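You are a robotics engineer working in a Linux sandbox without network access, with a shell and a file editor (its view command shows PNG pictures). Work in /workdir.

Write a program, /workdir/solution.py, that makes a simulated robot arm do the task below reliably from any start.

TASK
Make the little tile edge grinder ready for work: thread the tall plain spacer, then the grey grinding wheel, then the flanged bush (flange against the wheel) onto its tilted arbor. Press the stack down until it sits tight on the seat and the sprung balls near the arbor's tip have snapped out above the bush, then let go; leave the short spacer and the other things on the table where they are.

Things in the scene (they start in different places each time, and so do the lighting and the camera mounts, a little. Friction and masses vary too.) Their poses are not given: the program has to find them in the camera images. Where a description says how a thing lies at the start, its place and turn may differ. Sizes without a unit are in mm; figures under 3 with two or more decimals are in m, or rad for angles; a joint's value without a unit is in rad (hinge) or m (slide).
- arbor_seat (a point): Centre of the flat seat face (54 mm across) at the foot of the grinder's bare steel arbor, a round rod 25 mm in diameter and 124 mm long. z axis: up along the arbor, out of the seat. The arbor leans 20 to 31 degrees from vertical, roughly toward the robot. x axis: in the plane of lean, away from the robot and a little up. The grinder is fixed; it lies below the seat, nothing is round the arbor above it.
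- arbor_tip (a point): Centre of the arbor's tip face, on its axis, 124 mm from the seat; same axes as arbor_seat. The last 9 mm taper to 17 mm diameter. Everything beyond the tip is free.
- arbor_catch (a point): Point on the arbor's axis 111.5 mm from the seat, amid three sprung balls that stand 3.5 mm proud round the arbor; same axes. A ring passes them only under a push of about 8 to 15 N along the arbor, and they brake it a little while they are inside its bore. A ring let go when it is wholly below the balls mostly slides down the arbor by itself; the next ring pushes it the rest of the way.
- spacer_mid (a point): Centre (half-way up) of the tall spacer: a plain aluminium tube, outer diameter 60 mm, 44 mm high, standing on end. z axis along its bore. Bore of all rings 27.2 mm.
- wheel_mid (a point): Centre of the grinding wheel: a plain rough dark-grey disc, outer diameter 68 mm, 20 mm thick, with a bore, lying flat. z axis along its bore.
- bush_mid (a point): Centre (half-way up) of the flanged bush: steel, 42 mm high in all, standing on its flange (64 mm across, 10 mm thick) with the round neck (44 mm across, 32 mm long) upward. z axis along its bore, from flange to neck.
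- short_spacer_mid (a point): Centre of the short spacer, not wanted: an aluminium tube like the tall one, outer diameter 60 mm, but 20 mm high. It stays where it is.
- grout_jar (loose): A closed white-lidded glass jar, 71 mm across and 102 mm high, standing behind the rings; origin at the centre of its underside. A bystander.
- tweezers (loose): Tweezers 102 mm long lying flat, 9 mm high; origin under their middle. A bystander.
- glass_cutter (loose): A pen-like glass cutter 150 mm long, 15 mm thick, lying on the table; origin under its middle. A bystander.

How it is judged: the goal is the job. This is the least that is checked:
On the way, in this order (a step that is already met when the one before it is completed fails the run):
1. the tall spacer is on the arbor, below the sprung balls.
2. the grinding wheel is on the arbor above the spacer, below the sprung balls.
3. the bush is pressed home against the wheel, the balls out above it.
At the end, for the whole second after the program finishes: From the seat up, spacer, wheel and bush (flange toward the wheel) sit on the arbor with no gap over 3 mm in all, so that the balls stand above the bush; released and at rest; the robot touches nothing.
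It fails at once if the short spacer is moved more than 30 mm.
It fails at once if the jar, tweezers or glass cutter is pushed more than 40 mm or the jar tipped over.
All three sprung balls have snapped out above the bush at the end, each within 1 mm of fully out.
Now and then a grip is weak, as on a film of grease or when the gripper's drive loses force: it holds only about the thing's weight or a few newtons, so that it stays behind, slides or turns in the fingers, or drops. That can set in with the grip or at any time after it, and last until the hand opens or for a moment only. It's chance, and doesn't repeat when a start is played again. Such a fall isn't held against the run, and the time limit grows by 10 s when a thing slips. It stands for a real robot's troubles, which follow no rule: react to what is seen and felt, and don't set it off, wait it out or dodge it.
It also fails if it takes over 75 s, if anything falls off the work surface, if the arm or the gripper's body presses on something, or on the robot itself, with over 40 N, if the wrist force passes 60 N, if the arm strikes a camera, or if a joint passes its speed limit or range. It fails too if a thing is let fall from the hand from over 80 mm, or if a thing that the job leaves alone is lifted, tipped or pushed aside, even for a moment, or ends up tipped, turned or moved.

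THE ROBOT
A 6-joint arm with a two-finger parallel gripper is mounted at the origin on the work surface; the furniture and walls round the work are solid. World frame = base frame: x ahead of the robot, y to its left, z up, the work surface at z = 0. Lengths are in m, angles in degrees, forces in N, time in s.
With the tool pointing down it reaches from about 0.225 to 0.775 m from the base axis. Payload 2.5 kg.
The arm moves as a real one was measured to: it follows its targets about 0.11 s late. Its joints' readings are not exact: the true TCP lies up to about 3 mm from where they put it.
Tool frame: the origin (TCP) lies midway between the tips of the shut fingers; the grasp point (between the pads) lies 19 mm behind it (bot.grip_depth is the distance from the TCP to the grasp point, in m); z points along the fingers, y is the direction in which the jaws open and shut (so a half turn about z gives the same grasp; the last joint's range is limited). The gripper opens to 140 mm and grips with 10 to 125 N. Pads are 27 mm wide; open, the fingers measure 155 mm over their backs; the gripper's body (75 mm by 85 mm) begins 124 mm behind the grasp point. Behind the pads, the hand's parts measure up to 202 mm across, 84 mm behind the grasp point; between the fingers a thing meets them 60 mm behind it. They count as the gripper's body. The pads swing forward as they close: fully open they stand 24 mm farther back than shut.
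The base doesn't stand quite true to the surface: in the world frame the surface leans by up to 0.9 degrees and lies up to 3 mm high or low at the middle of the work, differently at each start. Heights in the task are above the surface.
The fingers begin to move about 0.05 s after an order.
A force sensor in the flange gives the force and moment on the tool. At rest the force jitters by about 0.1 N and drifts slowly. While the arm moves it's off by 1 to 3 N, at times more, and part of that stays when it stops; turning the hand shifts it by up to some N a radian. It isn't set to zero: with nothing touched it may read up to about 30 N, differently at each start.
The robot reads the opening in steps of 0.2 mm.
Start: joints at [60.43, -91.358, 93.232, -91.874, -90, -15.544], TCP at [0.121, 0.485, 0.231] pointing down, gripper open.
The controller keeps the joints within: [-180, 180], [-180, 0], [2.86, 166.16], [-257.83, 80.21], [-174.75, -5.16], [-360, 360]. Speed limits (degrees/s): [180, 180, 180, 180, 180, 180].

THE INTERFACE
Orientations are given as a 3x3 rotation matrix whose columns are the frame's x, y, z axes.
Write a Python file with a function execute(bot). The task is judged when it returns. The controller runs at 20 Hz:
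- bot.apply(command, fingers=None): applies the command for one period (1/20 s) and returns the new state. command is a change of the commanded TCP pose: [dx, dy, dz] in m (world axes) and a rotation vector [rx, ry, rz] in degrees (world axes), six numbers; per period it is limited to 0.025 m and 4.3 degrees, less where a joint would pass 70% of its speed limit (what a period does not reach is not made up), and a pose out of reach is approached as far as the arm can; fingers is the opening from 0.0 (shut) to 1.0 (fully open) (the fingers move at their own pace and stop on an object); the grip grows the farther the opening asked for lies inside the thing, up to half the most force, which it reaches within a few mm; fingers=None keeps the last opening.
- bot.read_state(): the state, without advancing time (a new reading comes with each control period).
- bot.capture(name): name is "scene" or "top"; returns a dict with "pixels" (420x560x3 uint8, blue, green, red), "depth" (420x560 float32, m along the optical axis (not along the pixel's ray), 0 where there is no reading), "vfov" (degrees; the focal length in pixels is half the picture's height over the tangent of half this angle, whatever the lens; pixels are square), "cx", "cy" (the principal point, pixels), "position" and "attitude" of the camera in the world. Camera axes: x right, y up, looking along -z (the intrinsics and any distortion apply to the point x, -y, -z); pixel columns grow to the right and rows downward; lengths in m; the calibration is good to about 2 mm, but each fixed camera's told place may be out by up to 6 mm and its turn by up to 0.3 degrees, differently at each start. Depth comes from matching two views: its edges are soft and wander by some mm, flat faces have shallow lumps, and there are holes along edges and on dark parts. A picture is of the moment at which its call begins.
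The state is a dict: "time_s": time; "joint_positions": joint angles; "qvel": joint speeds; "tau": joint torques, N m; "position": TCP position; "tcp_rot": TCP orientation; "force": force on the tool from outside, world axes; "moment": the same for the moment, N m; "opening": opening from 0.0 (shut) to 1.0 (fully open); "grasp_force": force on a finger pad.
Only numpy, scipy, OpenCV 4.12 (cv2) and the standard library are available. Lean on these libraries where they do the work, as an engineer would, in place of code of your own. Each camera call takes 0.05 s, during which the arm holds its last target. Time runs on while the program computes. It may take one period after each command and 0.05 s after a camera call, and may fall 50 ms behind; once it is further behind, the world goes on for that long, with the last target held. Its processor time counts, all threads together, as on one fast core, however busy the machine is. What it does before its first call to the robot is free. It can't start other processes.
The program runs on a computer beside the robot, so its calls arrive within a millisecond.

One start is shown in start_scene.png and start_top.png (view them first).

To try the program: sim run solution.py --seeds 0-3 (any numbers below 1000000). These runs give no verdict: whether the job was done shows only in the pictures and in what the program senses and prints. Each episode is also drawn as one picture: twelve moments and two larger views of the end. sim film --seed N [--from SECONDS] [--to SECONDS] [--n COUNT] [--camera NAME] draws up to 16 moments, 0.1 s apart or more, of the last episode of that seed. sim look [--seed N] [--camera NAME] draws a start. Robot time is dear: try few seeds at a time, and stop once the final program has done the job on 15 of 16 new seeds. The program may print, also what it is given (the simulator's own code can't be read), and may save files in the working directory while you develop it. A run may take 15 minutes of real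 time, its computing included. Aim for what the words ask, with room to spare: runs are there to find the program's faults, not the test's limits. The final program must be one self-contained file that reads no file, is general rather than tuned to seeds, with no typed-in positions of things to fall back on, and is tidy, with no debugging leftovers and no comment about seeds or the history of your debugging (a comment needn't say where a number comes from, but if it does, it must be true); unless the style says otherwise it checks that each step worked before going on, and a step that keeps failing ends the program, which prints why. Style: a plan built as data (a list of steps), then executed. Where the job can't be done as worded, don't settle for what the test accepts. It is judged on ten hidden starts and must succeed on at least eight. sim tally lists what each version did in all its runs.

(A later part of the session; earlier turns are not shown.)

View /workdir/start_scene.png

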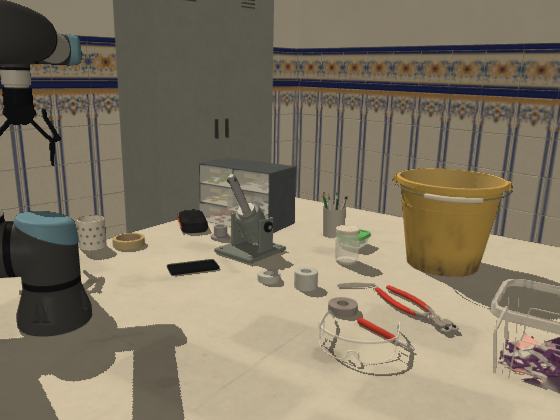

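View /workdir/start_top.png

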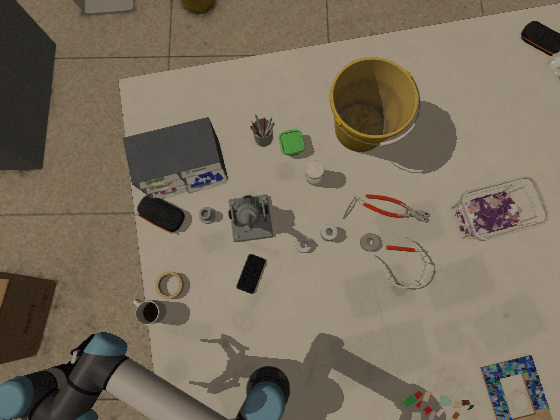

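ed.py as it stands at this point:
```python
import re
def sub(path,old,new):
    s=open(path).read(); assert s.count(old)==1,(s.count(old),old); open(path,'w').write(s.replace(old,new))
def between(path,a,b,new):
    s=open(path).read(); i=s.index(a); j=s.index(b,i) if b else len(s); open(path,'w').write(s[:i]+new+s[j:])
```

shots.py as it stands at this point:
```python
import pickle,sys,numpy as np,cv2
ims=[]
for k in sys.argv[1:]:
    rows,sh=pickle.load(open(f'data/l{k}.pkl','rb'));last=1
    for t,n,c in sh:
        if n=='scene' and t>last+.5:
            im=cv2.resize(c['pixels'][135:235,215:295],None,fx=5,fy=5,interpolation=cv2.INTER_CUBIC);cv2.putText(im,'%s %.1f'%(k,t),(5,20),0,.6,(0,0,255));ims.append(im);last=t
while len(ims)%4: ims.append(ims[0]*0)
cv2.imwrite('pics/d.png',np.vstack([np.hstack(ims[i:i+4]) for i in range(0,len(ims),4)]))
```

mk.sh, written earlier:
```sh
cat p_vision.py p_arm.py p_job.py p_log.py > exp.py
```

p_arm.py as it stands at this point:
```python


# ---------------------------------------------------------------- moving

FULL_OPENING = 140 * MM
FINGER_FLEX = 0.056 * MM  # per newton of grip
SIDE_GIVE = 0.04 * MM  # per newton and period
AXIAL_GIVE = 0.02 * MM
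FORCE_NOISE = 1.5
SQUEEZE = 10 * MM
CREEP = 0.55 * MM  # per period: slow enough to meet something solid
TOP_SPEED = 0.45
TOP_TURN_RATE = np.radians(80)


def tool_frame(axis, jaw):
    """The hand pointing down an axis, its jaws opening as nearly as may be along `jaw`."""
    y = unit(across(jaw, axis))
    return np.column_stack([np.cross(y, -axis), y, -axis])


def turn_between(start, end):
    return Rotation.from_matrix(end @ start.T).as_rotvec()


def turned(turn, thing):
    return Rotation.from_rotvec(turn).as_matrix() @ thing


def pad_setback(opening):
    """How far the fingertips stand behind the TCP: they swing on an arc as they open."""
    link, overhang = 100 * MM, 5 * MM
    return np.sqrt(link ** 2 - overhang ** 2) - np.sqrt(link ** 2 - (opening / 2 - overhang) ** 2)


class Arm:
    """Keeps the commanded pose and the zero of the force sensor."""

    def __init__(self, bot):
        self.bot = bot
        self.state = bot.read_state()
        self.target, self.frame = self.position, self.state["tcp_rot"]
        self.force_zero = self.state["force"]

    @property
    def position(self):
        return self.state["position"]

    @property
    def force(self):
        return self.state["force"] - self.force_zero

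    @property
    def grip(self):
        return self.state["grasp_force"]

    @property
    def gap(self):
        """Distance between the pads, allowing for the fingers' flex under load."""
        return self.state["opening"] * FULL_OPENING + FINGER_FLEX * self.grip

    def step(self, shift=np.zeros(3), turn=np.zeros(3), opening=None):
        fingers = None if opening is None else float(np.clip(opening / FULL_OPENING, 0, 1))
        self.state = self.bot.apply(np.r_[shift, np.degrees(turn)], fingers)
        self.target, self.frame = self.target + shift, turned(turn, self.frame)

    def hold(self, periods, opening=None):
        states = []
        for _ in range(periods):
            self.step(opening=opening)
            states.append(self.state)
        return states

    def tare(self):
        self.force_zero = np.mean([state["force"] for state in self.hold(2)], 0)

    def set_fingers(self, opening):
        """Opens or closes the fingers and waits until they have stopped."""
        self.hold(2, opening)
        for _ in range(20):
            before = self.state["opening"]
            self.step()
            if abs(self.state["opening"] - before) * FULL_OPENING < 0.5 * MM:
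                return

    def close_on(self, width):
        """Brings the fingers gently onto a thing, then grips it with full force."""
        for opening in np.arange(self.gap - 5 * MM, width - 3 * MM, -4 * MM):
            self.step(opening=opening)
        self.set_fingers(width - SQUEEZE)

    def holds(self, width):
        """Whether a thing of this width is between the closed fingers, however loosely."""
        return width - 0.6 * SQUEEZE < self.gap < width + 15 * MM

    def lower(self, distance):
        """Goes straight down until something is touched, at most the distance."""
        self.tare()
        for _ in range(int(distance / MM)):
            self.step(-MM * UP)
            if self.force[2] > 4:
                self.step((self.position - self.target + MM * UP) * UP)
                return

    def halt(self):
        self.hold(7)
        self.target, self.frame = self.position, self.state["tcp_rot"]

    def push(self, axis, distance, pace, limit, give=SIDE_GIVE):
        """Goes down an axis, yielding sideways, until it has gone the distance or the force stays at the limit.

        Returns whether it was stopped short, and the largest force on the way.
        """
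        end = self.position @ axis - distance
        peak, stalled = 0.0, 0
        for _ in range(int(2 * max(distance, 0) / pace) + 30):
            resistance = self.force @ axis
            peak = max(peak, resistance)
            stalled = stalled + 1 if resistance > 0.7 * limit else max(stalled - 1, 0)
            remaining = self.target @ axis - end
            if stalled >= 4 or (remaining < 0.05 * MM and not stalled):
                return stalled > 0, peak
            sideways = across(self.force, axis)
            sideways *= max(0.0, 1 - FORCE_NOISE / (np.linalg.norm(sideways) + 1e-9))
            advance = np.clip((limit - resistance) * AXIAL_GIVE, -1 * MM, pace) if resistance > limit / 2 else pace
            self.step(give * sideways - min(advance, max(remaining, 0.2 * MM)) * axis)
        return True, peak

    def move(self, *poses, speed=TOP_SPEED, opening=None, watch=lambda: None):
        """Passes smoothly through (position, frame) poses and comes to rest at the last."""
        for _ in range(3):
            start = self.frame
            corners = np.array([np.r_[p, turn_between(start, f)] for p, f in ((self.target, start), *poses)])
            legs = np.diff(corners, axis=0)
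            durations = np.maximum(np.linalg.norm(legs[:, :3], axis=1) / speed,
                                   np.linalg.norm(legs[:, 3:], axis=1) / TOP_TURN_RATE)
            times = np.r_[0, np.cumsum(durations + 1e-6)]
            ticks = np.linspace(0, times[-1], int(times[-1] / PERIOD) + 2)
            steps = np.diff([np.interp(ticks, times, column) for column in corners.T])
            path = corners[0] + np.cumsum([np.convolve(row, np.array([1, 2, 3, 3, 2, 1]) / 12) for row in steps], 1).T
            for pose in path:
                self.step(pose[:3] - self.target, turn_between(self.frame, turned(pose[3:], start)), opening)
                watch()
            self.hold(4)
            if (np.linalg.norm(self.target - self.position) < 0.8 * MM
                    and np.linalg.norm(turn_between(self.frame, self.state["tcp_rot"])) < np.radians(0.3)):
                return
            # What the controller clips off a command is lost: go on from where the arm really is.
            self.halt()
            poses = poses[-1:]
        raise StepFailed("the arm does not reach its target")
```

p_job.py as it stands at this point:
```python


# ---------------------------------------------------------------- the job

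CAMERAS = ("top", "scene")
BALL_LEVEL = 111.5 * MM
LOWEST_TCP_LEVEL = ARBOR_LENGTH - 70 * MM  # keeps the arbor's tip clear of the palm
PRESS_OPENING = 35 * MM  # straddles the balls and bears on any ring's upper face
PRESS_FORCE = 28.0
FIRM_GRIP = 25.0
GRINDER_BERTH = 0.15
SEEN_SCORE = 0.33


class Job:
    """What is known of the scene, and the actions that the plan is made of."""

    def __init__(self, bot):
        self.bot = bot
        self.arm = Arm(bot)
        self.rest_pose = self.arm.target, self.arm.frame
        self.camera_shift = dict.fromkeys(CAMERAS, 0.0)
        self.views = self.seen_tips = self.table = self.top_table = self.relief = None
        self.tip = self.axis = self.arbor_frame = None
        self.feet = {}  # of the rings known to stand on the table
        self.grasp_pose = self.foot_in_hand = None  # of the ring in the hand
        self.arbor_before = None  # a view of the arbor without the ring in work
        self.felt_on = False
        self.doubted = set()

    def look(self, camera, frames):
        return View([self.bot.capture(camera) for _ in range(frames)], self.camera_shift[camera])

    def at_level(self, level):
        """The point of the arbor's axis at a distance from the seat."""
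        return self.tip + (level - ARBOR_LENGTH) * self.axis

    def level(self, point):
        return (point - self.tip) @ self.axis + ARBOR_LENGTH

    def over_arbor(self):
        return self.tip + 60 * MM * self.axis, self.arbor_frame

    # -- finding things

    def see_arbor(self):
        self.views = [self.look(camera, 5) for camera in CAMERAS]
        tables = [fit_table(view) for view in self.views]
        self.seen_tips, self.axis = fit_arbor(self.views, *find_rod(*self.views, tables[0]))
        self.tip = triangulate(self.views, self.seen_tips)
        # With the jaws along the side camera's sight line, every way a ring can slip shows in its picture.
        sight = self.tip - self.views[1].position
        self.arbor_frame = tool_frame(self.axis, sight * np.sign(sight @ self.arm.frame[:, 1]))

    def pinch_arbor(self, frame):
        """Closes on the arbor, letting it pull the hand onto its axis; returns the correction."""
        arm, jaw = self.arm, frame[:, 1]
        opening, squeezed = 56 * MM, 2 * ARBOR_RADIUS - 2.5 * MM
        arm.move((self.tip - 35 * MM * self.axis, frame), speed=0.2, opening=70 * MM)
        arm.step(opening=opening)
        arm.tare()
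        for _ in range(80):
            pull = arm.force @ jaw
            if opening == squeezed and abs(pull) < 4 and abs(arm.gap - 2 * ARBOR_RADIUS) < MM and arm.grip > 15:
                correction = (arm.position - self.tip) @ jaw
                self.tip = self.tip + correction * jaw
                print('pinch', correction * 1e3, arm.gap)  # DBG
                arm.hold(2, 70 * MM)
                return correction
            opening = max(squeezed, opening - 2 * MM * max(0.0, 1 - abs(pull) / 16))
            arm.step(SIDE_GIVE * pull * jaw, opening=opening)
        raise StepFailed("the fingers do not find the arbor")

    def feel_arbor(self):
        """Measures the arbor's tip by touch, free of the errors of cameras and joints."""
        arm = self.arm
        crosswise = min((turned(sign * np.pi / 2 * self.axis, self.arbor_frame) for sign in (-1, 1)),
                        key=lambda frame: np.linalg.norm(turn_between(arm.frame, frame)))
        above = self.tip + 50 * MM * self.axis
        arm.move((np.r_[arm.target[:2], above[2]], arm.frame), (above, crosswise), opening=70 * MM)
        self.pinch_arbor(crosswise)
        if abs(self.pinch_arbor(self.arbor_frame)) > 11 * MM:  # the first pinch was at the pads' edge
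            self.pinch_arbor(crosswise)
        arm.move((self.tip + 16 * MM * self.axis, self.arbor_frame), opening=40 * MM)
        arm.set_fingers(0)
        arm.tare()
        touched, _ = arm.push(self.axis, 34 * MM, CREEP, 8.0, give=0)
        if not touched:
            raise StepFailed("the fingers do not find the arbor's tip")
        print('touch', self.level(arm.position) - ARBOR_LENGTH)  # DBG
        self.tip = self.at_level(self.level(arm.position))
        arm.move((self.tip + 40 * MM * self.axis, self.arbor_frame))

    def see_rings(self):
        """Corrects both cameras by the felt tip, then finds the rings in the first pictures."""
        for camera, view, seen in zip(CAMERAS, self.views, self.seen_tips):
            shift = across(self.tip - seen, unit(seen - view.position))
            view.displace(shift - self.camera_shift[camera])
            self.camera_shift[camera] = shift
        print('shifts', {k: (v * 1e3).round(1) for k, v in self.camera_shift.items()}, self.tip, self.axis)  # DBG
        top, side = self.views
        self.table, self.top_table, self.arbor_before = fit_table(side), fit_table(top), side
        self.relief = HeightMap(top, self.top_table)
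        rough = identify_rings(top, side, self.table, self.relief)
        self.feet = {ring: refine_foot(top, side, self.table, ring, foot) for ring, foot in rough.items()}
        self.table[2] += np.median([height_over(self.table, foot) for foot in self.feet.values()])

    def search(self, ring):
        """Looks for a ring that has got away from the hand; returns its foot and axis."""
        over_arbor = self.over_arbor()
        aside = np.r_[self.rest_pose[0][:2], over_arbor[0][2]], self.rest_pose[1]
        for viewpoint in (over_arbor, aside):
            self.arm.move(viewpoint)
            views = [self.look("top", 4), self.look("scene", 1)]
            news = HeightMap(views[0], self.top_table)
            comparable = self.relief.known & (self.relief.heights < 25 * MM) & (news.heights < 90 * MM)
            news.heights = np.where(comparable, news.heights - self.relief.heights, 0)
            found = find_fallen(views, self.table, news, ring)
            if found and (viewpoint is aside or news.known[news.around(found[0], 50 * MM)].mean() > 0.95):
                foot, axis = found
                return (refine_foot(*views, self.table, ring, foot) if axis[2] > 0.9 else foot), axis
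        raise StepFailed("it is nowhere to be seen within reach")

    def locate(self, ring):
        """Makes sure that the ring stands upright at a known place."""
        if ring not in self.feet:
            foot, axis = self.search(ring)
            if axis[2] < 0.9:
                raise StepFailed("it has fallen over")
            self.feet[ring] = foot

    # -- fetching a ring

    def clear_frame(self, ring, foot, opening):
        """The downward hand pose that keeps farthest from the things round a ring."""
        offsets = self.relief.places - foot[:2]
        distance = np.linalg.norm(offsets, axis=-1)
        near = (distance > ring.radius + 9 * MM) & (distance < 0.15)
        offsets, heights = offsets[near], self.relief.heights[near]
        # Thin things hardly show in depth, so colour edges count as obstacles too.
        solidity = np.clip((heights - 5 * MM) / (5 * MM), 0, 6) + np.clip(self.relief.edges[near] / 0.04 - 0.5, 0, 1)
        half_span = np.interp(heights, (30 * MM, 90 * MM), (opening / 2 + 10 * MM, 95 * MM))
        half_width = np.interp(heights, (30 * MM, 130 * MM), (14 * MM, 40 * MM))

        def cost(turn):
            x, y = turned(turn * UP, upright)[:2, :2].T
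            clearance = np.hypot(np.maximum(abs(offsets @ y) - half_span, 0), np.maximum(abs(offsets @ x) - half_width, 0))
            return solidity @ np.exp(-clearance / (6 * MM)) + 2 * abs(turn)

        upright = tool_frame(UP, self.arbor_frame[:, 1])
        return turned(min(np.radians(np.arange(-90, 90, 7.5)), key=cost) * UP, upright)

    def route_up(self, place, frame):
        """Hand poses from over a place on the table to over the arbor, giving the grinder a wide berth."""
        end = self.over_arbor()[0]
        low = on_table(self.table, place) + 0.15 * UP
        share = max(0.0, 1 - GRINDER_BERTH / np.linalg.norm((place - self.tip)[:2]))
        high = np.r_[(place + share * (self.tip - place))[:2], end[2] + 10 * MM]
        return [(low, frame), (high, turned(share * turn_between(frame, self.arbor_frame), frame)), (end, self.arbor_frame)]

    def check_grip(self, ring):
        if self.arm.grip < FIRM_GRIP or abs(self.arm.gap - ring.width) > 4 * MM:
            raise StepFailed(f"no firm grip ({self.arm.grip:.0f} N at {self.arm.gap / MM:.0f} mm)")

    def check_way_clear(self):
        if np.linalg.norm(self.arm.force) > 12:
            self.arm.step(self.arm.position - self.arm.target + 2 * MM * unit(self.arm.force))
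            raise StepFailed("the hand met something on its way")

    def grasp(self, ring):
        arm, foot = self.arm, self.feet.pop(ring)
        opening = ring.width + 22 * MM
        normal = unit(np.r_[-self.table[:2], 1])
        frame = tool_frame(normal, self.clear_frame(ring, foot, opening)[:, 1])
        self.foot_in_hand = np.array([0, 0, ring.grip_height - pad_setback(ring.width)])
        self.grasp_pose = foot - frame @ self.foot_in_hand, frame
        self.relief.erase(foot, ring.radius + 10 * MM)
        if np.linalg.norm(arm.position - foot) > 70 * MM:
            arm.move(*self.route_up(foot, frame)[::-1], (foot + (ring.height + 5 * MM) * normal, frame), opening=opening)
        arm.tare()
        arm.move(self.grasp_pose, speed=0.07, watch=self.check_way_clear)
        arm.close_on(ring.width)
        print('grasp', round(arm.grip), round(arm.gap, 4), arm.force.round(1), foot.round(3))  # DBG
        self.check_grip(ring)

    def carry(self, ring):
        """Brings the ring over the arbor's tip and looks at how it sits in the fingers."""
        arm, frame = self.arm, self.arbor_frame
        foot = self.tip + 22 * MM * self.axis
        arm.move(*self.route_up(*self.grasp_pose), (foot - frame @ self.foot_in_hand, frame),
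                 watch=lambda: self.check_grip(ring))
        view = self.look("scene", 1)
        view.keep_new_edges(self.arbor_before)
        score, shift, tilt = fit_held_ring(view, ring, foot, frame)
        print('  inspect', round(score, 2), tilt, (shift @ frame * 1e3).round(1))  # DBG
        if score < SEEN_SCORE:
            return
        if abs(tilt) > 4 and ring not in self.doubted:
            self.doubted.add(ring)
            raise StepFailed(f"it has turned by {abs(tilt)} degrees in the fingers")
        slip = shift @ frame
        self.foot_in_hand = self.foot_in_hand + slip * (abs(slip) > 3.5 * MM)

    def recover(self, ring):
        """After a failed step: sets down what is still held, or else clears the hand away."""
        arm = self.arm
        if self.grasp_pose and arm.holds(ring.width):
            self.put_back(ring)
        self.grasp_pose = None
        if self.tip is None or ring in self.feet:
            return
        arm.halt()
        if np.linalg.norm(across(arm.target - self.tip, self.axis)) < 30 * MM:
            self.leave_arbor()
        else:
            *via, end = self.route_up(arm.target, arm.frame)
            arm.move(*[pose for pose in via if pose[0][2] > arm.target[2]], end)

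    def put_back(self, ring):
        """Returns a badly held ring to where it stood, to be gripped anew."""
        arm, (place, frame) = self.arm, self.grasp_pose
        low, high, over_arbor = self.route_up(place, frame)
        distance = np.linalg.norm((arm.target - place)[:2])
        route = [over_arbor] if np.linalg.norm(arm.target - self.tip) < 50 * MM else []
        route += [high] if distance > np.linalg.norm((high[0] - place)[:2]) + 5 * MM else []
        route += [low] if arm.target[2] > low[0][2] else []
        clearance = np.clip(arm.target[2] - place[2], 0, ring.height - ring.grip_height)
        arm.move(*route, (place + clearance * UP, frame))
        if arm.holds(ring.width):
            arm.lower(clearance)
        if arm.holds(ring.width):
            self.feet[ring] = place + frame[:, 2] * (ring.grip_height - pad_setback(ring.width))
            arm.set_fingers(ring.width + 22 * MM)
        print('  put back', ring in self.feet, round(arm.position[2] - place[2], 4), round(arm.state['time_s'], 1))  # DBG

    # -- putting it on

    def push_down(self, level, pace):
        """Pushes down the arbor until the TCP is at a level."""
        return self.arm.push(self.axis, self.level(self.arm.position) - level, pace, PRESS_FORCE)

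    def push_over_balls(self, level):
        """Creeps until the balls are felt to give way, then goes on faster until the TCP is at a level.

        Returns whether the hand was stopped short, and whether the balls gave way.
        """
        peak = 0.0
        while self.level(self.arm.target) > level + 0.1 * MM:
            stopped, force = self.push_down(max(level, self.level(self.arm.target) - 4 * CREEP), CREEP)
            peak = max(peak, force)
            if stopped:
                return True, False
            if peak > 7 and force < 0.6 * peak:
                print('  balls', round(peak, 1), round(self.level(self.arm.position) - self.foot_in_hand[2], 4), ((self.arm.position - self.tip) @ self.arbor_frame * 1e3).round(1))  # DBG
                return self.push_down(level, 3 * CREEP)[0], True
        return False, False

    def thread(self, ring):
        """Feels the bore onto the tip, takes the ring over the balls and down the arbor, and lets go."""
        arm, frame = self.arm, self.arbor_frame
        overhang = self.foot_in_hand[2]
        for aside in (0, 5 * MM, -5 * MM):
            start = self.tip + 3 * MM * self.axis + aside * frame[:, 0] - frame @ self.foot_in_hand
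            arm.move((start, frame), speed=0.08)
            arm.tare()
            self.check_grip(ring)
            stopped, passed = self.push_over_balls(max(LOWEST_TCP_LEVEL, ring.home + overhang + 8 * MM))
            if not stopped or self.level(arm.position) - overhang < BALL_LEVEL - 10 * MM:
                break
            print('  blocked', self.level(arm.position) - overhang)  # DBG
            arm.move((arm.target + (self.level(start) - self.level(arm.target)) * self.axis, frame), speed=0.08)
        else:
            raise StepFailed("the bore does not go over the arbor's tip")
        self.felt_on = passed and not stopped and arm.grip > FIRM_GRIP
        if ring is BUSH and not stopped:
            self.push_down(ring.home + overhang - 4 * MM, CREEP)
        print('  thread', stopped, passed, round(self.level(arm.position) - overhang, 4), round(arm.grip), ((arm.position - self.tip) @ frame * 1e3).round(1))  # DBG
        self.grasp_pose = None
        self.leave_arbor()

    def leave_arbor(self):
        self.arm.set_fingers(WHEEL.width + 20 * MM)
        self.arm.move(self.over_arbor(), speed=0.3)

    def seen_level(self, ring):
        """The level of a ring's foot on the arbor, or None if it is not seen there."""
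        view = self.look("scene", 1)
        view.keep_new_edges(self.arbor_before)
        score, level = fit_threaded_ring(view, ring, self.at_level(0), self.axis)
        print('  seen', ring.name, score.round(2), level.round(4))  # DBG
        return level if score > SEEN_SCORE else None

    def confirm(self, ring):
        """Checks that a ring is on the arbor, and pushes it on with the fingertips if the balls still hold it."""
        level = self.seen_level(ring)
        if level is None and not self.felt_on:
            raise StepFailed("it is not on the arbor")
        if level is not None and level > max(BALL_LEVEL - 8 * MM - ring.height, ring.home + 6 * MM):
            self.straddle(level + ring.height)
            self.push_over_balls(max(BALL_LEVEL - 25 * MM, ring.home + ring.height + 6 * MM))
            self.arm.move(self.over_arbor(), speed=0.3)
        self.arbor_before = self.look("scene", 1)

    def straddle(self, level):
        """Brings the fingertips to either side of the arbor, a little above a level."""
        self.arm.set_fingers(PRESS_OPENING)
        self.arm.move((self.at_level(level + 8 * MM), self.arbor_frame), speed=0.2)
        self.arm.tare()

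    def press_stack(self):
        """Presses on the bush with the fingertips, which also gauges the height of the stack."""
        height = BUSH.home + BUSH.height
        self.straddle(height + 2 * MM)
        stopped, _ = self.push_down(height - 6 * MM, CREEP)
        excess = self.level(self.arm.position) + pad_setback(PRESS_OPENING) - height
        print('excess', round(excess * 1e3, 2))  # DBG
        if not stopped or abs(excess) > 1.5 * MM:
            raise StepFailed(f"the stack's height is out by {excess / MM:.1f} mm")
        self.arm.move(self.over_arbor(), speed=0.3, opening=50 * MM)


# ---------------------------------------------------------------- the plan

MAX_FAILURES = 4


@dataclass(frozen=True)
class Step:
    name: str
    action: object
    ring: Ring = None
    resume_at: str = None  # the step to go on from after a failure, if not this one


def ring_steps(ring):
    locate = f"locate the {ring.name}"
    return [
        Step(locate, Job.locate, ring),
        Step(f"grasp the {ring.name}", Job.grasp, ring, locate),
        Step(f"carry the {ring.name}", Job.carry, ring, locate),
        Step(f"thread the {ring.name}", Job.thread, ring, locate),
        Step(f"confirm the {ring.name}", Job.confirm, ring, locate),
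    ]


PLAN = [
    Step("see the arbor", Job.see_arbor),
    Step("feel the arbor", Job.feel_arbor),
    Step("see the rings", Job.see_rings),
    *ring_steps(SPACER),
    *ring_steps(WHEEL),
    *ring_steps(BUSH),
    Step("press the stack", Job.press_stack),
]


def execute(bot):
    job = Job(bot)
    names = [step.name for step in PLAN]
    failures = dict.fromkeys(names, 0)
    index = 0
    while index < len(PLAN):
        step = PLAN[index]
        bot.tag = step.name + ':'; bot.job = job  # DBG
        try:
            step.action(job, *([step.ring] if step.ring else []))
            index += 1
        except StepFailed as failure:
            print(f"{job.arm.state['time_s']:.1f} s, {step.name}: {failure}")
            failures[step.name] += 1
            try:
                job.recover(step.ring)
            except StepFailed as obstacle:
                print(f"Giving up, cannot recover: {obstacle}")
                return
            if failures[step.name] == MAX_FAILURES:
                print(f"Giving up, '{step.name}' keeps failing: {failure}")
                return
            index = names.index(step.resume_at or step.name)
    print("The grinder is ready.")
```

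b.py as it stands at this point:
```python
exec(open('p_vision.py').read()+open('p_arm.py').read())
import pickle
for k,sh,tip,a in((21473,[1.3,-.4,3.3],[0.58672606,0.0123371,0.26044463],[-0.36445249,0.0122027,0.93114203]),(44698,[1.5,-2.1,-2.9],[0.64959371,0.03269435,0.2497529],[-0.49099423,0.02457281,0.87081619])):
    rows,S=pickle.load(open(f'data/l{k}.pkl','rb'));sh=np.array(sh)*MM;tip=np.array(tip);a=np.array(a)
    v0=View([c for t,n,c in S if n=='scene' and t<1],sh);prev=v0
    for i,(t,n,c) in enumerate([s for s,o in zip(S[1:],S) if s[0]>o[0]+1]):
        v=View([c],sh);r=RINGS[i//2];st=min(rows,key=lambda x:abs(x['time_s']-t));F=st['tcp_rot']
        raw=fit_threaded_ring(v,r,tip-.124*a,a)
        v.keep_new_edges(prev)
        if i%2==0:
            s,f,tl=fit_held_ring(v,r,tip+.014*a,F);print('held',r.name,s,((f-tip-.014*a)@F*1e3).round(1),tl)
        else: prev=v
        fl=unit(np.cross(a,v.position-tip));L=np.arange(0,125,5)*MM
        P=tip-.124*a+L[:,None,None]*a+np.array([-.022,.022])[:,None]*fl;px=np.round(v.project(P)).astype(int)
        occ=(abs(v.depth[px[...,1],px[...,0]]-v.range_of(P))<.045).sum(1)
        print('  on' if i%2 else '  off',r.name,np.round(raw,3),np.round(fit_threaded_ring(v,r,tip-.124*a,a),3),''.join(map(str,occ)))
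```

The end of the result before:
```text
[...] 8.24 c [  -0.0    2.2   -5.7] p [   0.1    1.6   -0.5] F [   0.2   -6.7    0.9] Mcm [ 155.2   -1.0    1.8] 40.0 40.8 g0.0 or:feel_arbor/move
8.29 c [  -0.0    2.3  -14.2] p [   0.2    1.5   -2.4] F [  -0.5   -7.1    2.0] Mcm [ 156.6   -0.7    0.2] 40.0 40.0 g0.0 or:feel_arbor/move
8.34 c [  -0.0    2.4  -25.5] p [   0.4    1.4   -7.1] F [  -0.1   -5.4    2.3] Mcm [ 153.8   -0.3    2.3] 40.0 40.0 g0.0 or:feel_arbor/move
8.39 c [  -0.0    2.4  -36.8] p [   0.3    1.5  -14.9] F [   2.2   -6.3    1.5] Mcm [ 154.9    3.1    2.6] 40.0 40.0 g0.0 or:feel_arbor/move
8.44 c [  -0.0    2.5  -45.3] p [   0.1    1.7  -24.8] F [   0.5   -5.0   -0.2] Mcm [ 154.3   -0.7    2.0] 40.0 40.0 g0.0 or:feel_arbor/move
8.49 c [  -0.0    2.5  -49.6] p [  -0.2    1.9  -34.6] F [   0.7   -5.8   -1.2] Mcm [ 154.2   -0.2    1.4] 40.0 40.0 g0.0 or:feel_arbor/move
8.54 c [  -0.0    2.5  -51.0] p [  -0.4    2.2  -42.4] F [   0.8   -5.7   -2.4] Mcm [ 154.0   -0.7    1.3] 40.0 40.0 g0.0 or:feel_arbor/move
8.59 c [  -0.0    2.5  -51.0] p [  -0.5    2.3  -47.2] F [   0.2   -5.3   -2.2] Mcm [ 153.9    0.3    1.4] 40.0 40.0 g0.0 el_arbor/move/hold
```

```bash
cd /workdir; cat > e2.py <<'E'
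from ed import *
p='p_arm.py'
sub(p,"def push(self, axis, distance, pace, limit, give=SIDE_GIVE):","def push(self, axis, distance, pace, limit, give=SIDE_GIVE, patience=8):")
sub(p,"resistance > 0.7 * limit","resistance > 0.8 * limit")
sub(p,"stalled >= 4","stalled >= patience")
sub(p,'''            # What the controller''','''            self.check_way_clear()
            # What the controller''')
sub(p,'''    def halt(self):''','''    def check_way_clear(self):
        if np.linalg.norm(self.force) > 12:
            self.step(self.position - self.target + 2 * MM * unit(self.force))
            raise StepFailed("the hand met something on its way")

    def halt(self):''')
p='p_job.py'
between(p,'    def check_way_clear','    def grasp(','')
sub(p,'watch=self.check_way_clear','watch=arm.check_way_clear')
sub(p,'8.0, give=0)','7.0, give=0, patience=3)')
sub(p,'2 * ARBOR_RADIUS) < MM','2 * ARBOR_RADIUS) < 2 * MM')
sub(p,'PRESS_FORCE = 28.0','PRESS_FORCE = 30.0')
sub(p,'FIRM_GRIP = 25.0','FIRM_GRIP = 35.0')
sub(p,'''    def carry(self, ring):''','''    def lift_off(self, ring):
        """Takes the ring's weight gently."""
        for _ in range(8):
            self.arm.step(1.5 * MM * UP)
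            self.check_grip(ring)

    def carry(self, ring):''')
sub(p,'''        foot = self.tip + 22 * MM * self.axis
''','''        foot = self.tip + 22 * MM * self.axis
        self.lift_off(ring)
''')
sub(p,"0, ring.height - ring.grip_height)","0, ring.height - ring.grip_height + 8 * MM)")
E
python3 e2.py && sh mk.sh && sim run exp.py --seeds 9-14 | grep -v -e pinch -e drawn -e touch -e shifts
```

```text
seed 9: ran (50.56 s, 0.86 s of it while the program computed)
  peaks (forces smoothed over 0.04 s; joint_speed as a share of its limit): {'wrist_N': 31.55, 'joint_speed': 0.46}
  printed:
    grasp 62 0.0616 [-1.   1.8  8.9] [ 0.344 -0.37   0.003]
      inspect 0.53 0 [-0.6  0.  -0.4]
      balls 16.4 0.1084 [1.9 0.4 4.6]
      thread False True 0.0462 64 [ 2.1  0.4 66.8]
      seen tall spacer 0.55 -0.001
    grasp 61 0.0687 [-3.7  2.8 15.3] [ 0.433 -0.184  0.003]
      inspect 0.5 0 [-2.3 -0.   1.2]
      balls 24.5 0.113 [ 2.3  0.1 10.1]
      thread False True 0.0554 64 [ 3.  -0.  67.7]
      seen grinding wheel 0.55 0.046
    grasp 62 0.0438 [-0.3 -0.2  7.4] [0.434 0.272 0.002]
      inspect 0.45 0 [-0.5  0.   2. ]
      balls 17.0 0.1105 [ 2.  -0.2 -0.2]
      thread False True 0.0663 65 [ 1.6  0.4 44. ]
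      seen flanged bush 0.56 0.066
    excess -0.08
    The grinder is ready.
    log 33565 t 49.26
seed 10: ran (50.8 s, 0.8 s of it while the program computed)
  peaks (forces smoothed over 0.04 s; joint_speed as a share of its limit): {'wrist_N': 28.99, 'joint_speed': 0.43}
  printed:
    grasp 63 0.0616 [-0.3  1.1  6.8] [ 0.53  -0.286  0.   ]
      inspect 0.53 0 [-4.2 -0.  -3. ]
      balls 17.1 0.1083 [5.6 0.1 4.7]
      thread False True 0.0462 64 [ 5.3 -0.3 66.8]
      seen tall spacer 0.38 -0.001
    grasp 62 0.0681 [-1.5 -1.  10.7] [0.488 0.283 0.007]
      inspect 0.41 0 [ 5.6 -0.   0.5]
      balls 18.7 0.1105 [-4.5  0.1 12.7]
      thread False True 0.0566 65 [-4.6 -0.3 66.6]
      seen grinding wheel 0.38 0.045
    grasp 62 0.0438 [-0.2 -0.   6.6] [ 0.445 -0.226  0.001]
      inspect 0.34 0 [-1.1  0.  -2.8]
      balls 17.3 0.1084 [2.8 0.2 1.9]
      thread False True 0.0628 65 [ 2.4  0.4 47.5]
      seen flanged bush 0.35 0.067
    excess 0.09
    The grinder is ready.
    log 48820 t 49.5
seed 11: ran (50.28 s, 0.88 s of it while the program computed)
  peaks (forces smoothed over 0.04 s; joint_speed as a share of its limit): {'wrist_N': 32.9, 'joint_speed': 0.68}
  printed:
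    grasp 62 0.0614 [-0.3  1.1  8.9] [ 0.44  -0.37   0.001]
      inspect 0.37 4 [ 1.6 -0.  -2.3]
      balls 17.3 0.113 [-0.2 -0.1  0. ]
      thread False True 0.0458 64 [-0.7 -0.3 67.3]
      seen tall spacer 0.33 0.006
    grasp 65 0.0665 [ 0.1 -0.3  8.6] [ 0.609 -0.285  0.003]
      inspect 0.35 0 [-1.8  0.   1.2]
      balls 19.4 0.1129 [ 1.6  0.4 10.3]
      thread False True 0.0555 64 [ 1.8  0.2 67.7]
      seen grinding wheel 0.33 0.048
    grasp 62 0.0446 [-1.1  0.3  6.9] [ 0.452 -0.258 -0.001]
      inspect 0.33 0 [ 0.3 -0.  -2.1]
      balls 17.3 0.1106 [ 0.9  0.1 -0.3]
      thread False True 0.0642 65 [ 1.1  0.1 46.2]
      seen flanged bush 0.28 0.066
    excess -0.2
    The grinder is ready.
    log 13520 t 48.92
seed 12: ran (49.53 s, 0.83 s of it while the program computed)
  peaks (forces smoothed over 0.04 s; joint_speed as a share of its limit): {'wrist_N': 30.16, 'joint_speed': 0.62}
  printed:
    grasp 63 0.0614 [-0.7  0.9  6.8] [0.585 0.135 0.001]
      inspect 0.58 4 [ 1.1 -0.  -0.8]
      balls 19.0 0.1105 [ 1.7 -0.2  2.6]
      thread False True 0.045 65 [ 2.2 -0.4 68. ]
      seen tall spacer 0.57 0.001
    grasp 62 0.0672 [-1.4  2.4 11.7] [ 0.457 -0.258  0.003]
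      inspect 0.54 0 [0.1 0.  0.3]
      balls 26.3 0.1108 [ 2.2 -0.1 12.4]
      thread False True 0.055 64 [ 2.7 -0.3 68.2]
      seen grinding wheel 0.48 0.047
    grasp 62 0.0448 [-1.2  1.3  7. ] [ 0.555 -0.161  0.004]
      inspect 0.45 0 [ 0.3  0.  -0.7]
      balls 21.7 0.1106 [ 3.2 -0.4 -0.2]
      thread False True 0.0649 65 [ 3.3 -0.4 45.4]
      seen flanged bush 0.5 0.066
    excess -0.07
    The grinder is ready.
    log 11045 t 48.23
seed 13: ran (50.03 s, 0.78 s of it while the program computed)
  peaks (forces smoothed over 0.04 s; joint_speed as a share of its limit): {'wrist_N': 26.69, 'joint_speed': 0.59}
  printed:
    grasp 62 0.0614 [-0.   0.6  5.6] [ 0.55  -0.156  0.003]
      inspect 0.48 -4 [-1.3  0.   0.8]
      balls 14.8 0.1107 [ 0.6 -0.1  2.4]
      thread False True 0.045 64 [ 0.6 -0.4 68. ]
      seen tall spacer 0.51 -0.001
    grasp 62 0.0685 [-2.2  1.3 12.1] [ 0.456 -0.314  0.003]
      inspect 0.36 0 [-0. -0.  1.]
      balls 18.1 0.1107 [ 0.9 -0.2 12.5]
      thread False True 0.0549 65 [ 1.3 -0.5 68.3]
      seen grinding wheel 0.5 0.046
    grasp 62 0.0448 [ 0.  -0.7  5.5] [0.538 0.272 0.004]
      inspect 0.4 0 [ 0.6 -0.   1.1]
      balls 15.6 0.1107 [-0.1 -0.2 -0.4]
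      thread False True 0.0649 65 [-0.8  0.4 45.4]
      seen flanged bush 0.51 0.064
    excess -0.33
    The grinder is ready.
    log 57547 t 48.73
seed 14: stopped at 27.93 s: the force at the wrist passed 60 N (27.93 s, 0.68 s of it while the program computed)
  peaks (forces smoothed over 0.04 s; joint_speed as a share of its limit): {'wrist_N': 60.42, 'joint_speed': 0.43}
  printed:
    grasp 63 0.0614 [-1.5 -0.6  7.7] [ 0.468  0.344 -0.001]
    15.5 s, carry the tall spacer: no firm grip (20 N at 61 mm)
      put back True 0.0005 16.5
    grasp 64 0.0597 [-0.   0.4  5.1] [ 0.468  0.344 -0.001]
      inspect 0.4 32 [  7.3  -0.  -15. ]
    19.8 s, carry the tall spacer: it has turned by 32 degrees in the fingers
      put back True 0.0 23.9
    grasp 64 0.0597 [-0.3  0.2  5.6] [ 0.468  0.344 -0.001]
      inspect 0.4 32 [  7.3  -0.  -15. ]
6 run
```

```bash
cd /workdir; ls -t data | head -8; python3 shots.py 48820 13520; sim film --seed 14 --from 19.7 --to 27.9 --n 4 --camera scene; sim look --seed 14; ls -t pics | head -3
```

View /workdir/pics/d.png

```text
l57547.pkl
l33565.pkl
l48820.pkl
l13520.pkl
l11045.pkl
l27616.pkl
l35579.pkl
l44698.pkl
picture: /workdir/pics/part_0_14.png
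picture: /workdir/pics/look_2.png
look_2.png
part_0_14.png
d.png
```

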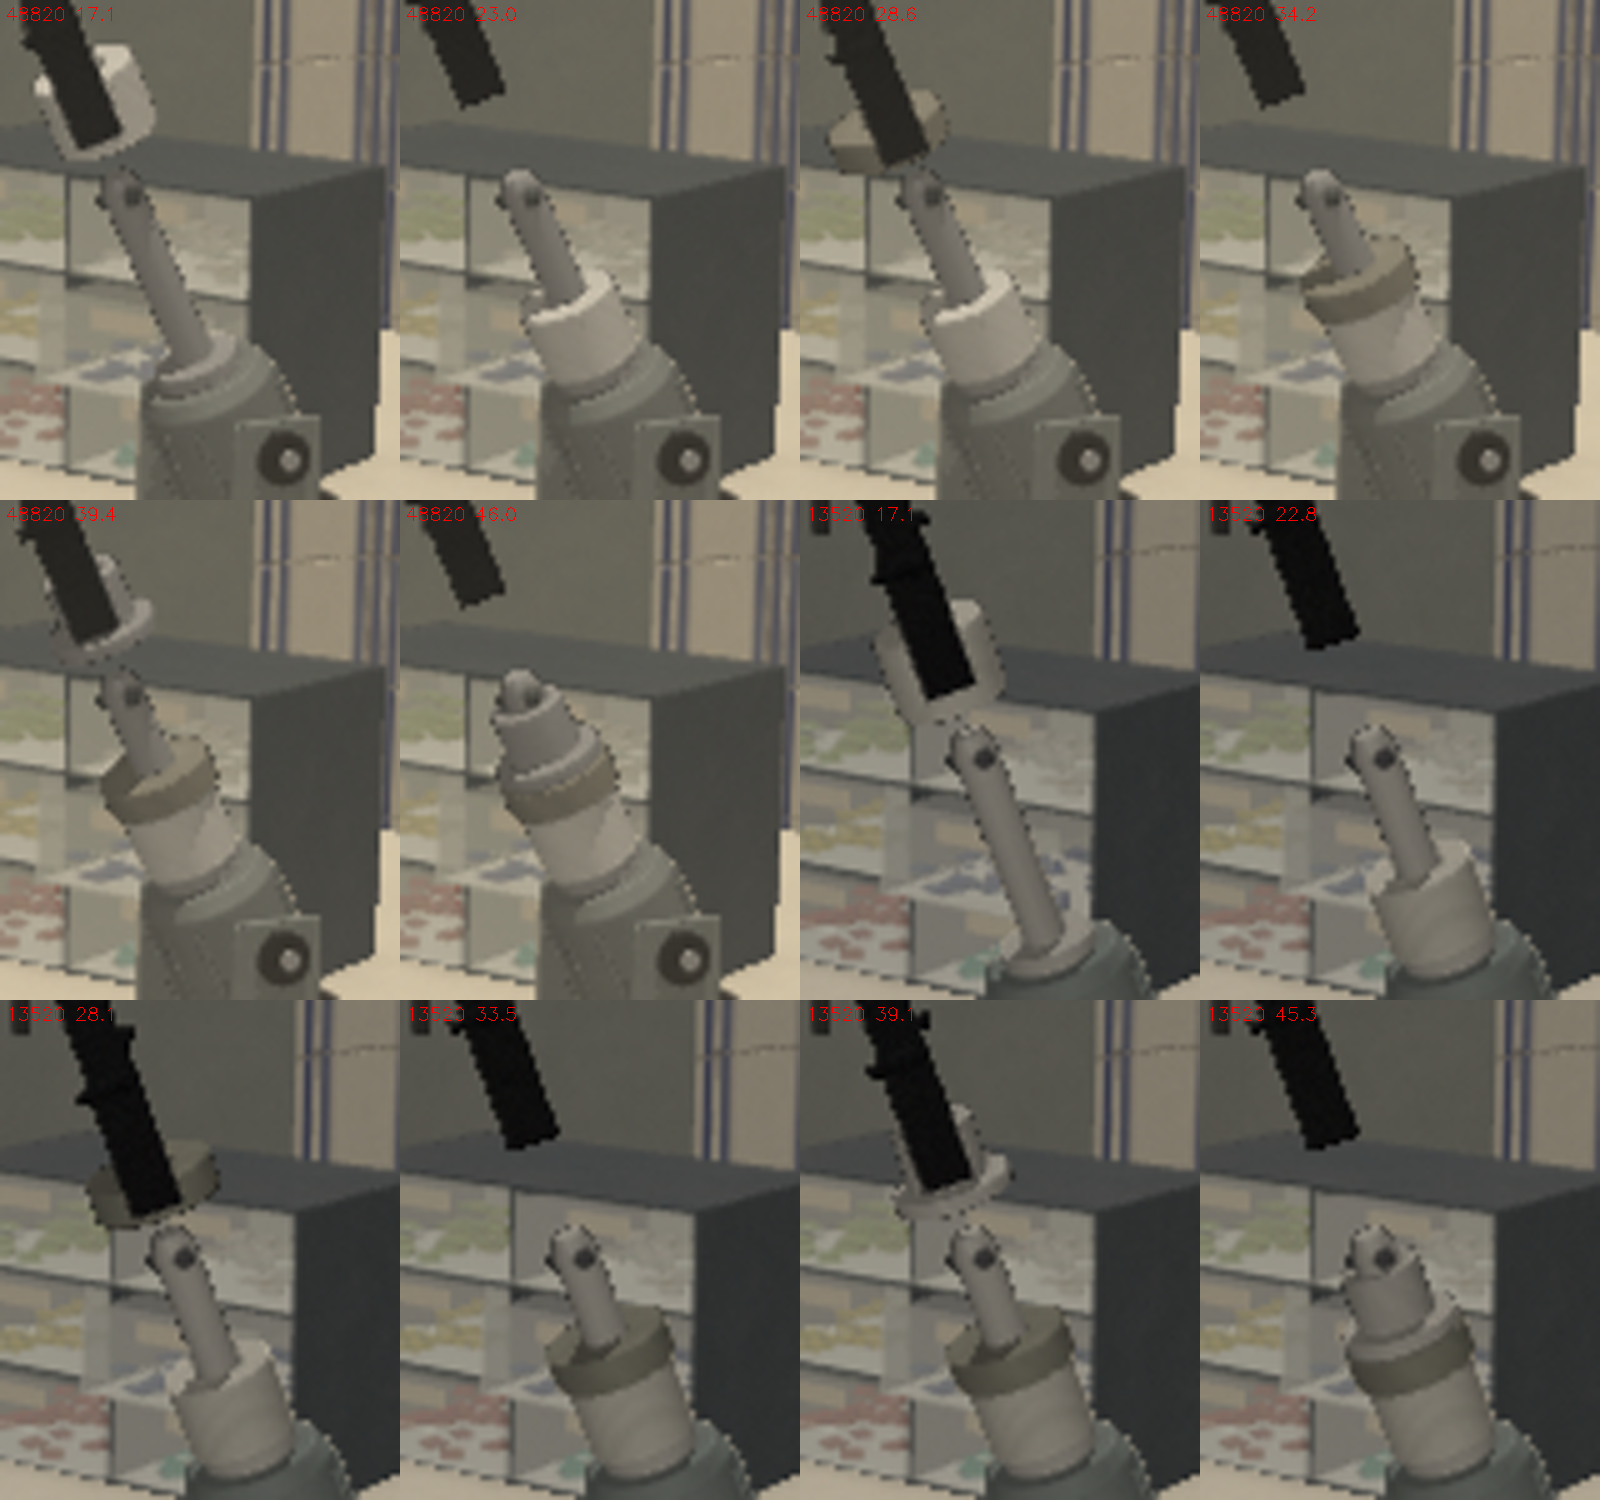

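```bash
cd /workdir; cat > rp.py <<'E'
exec(open('p_vision.py').read()+open('p_arm.py').read()+open('p_job.py').read())
import pickle,glob,io,contextlib
class B:
    def __init__(s,rows,S): s.rows=rows;s.S={n:[c for t,m,c in S if m==n and t<1] for n in CAMERAS};s.i=0
    def read_state(s): return s.rows[0]
    def capture(s,n): s.i+=1; return s.S[n][s.i%5]
def replay(f):
    rows,S=pickle.load(open(f,'rb'))
    j=Job(B(rows,S))
    with contextlib.redirect_stdout(io.StringIO()):
        j.see_arbor();j.tip=[r for r in rows if 'feel_arbor/push' in r['tag']][-1]['position'];j.see_rings()
    late=[(t,c,min(rows,key=lambda x:abs(x['time_s']-t))) for (t,n,c),o in zip(S[1:],S) if t>o[0]+1 and n=='scene']
    return j,rows,late
LOGS=sorted(glob.glob('data/l*.pkl'))
E
cat > d.py <<'E'
exec(open('rp.py').read())
R=[]
for f in LOGS:
    j,rows,late=replay(f);prev=j.views[1];ims=[]
    if len(late)<4: continue
    top=j.views[0];u,v=np.round(top.project(j.at_level(.06))).astype(int);w=16;k=7
    im=cv2.resize(np.clip(top.pixels[v-w:v+w,u-w:u+w]*1.5,0,255).astype(np.uint8),None,fx=k,fy=k,interpolation=cv2.INTER_CUBIC)
    for p in top.project(arbor_outline(top,j.tip,j.axis)[0]): cv2.circle(im,tuple(np.round((p-[u-w,v-w]+.5)*k-.5).astype(int)),1,(0,0,255),-1)
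    cv2.putText(im,f[6:-4],(5,20),0,.6,(0,255,255));ims.append(cv2.resize(im,(180,180)))
    for t,c,st in (late+late)[:6]:
        v=View([c],j.camera_shift['scene']);u,w=np.round(v.project(j.tip)).astype(int)
        d=abs(v.pixels-prev.pixels).max(-1)[w-40:w+50,u-30:u+30]
        ims.append(cv2.resize(cv2.cvtColor(np.clip(d*20,0,255).astype(np.uint8),cv2.COLOR_GRAY2BGR),None,fx=2,fy=2,interpolation=0))
        if st['grasp_force']<5: prev=v
    R.append(np.hstack(ims))
if len(R)%2:R.append(R[0]*0)
cv2.imwrite('pics/d.png',np.hstack([np.vstack(R[::2]),np.vstack(R[1::2])]))
E
python3 d.py
```

View /workdir/pics/d.png

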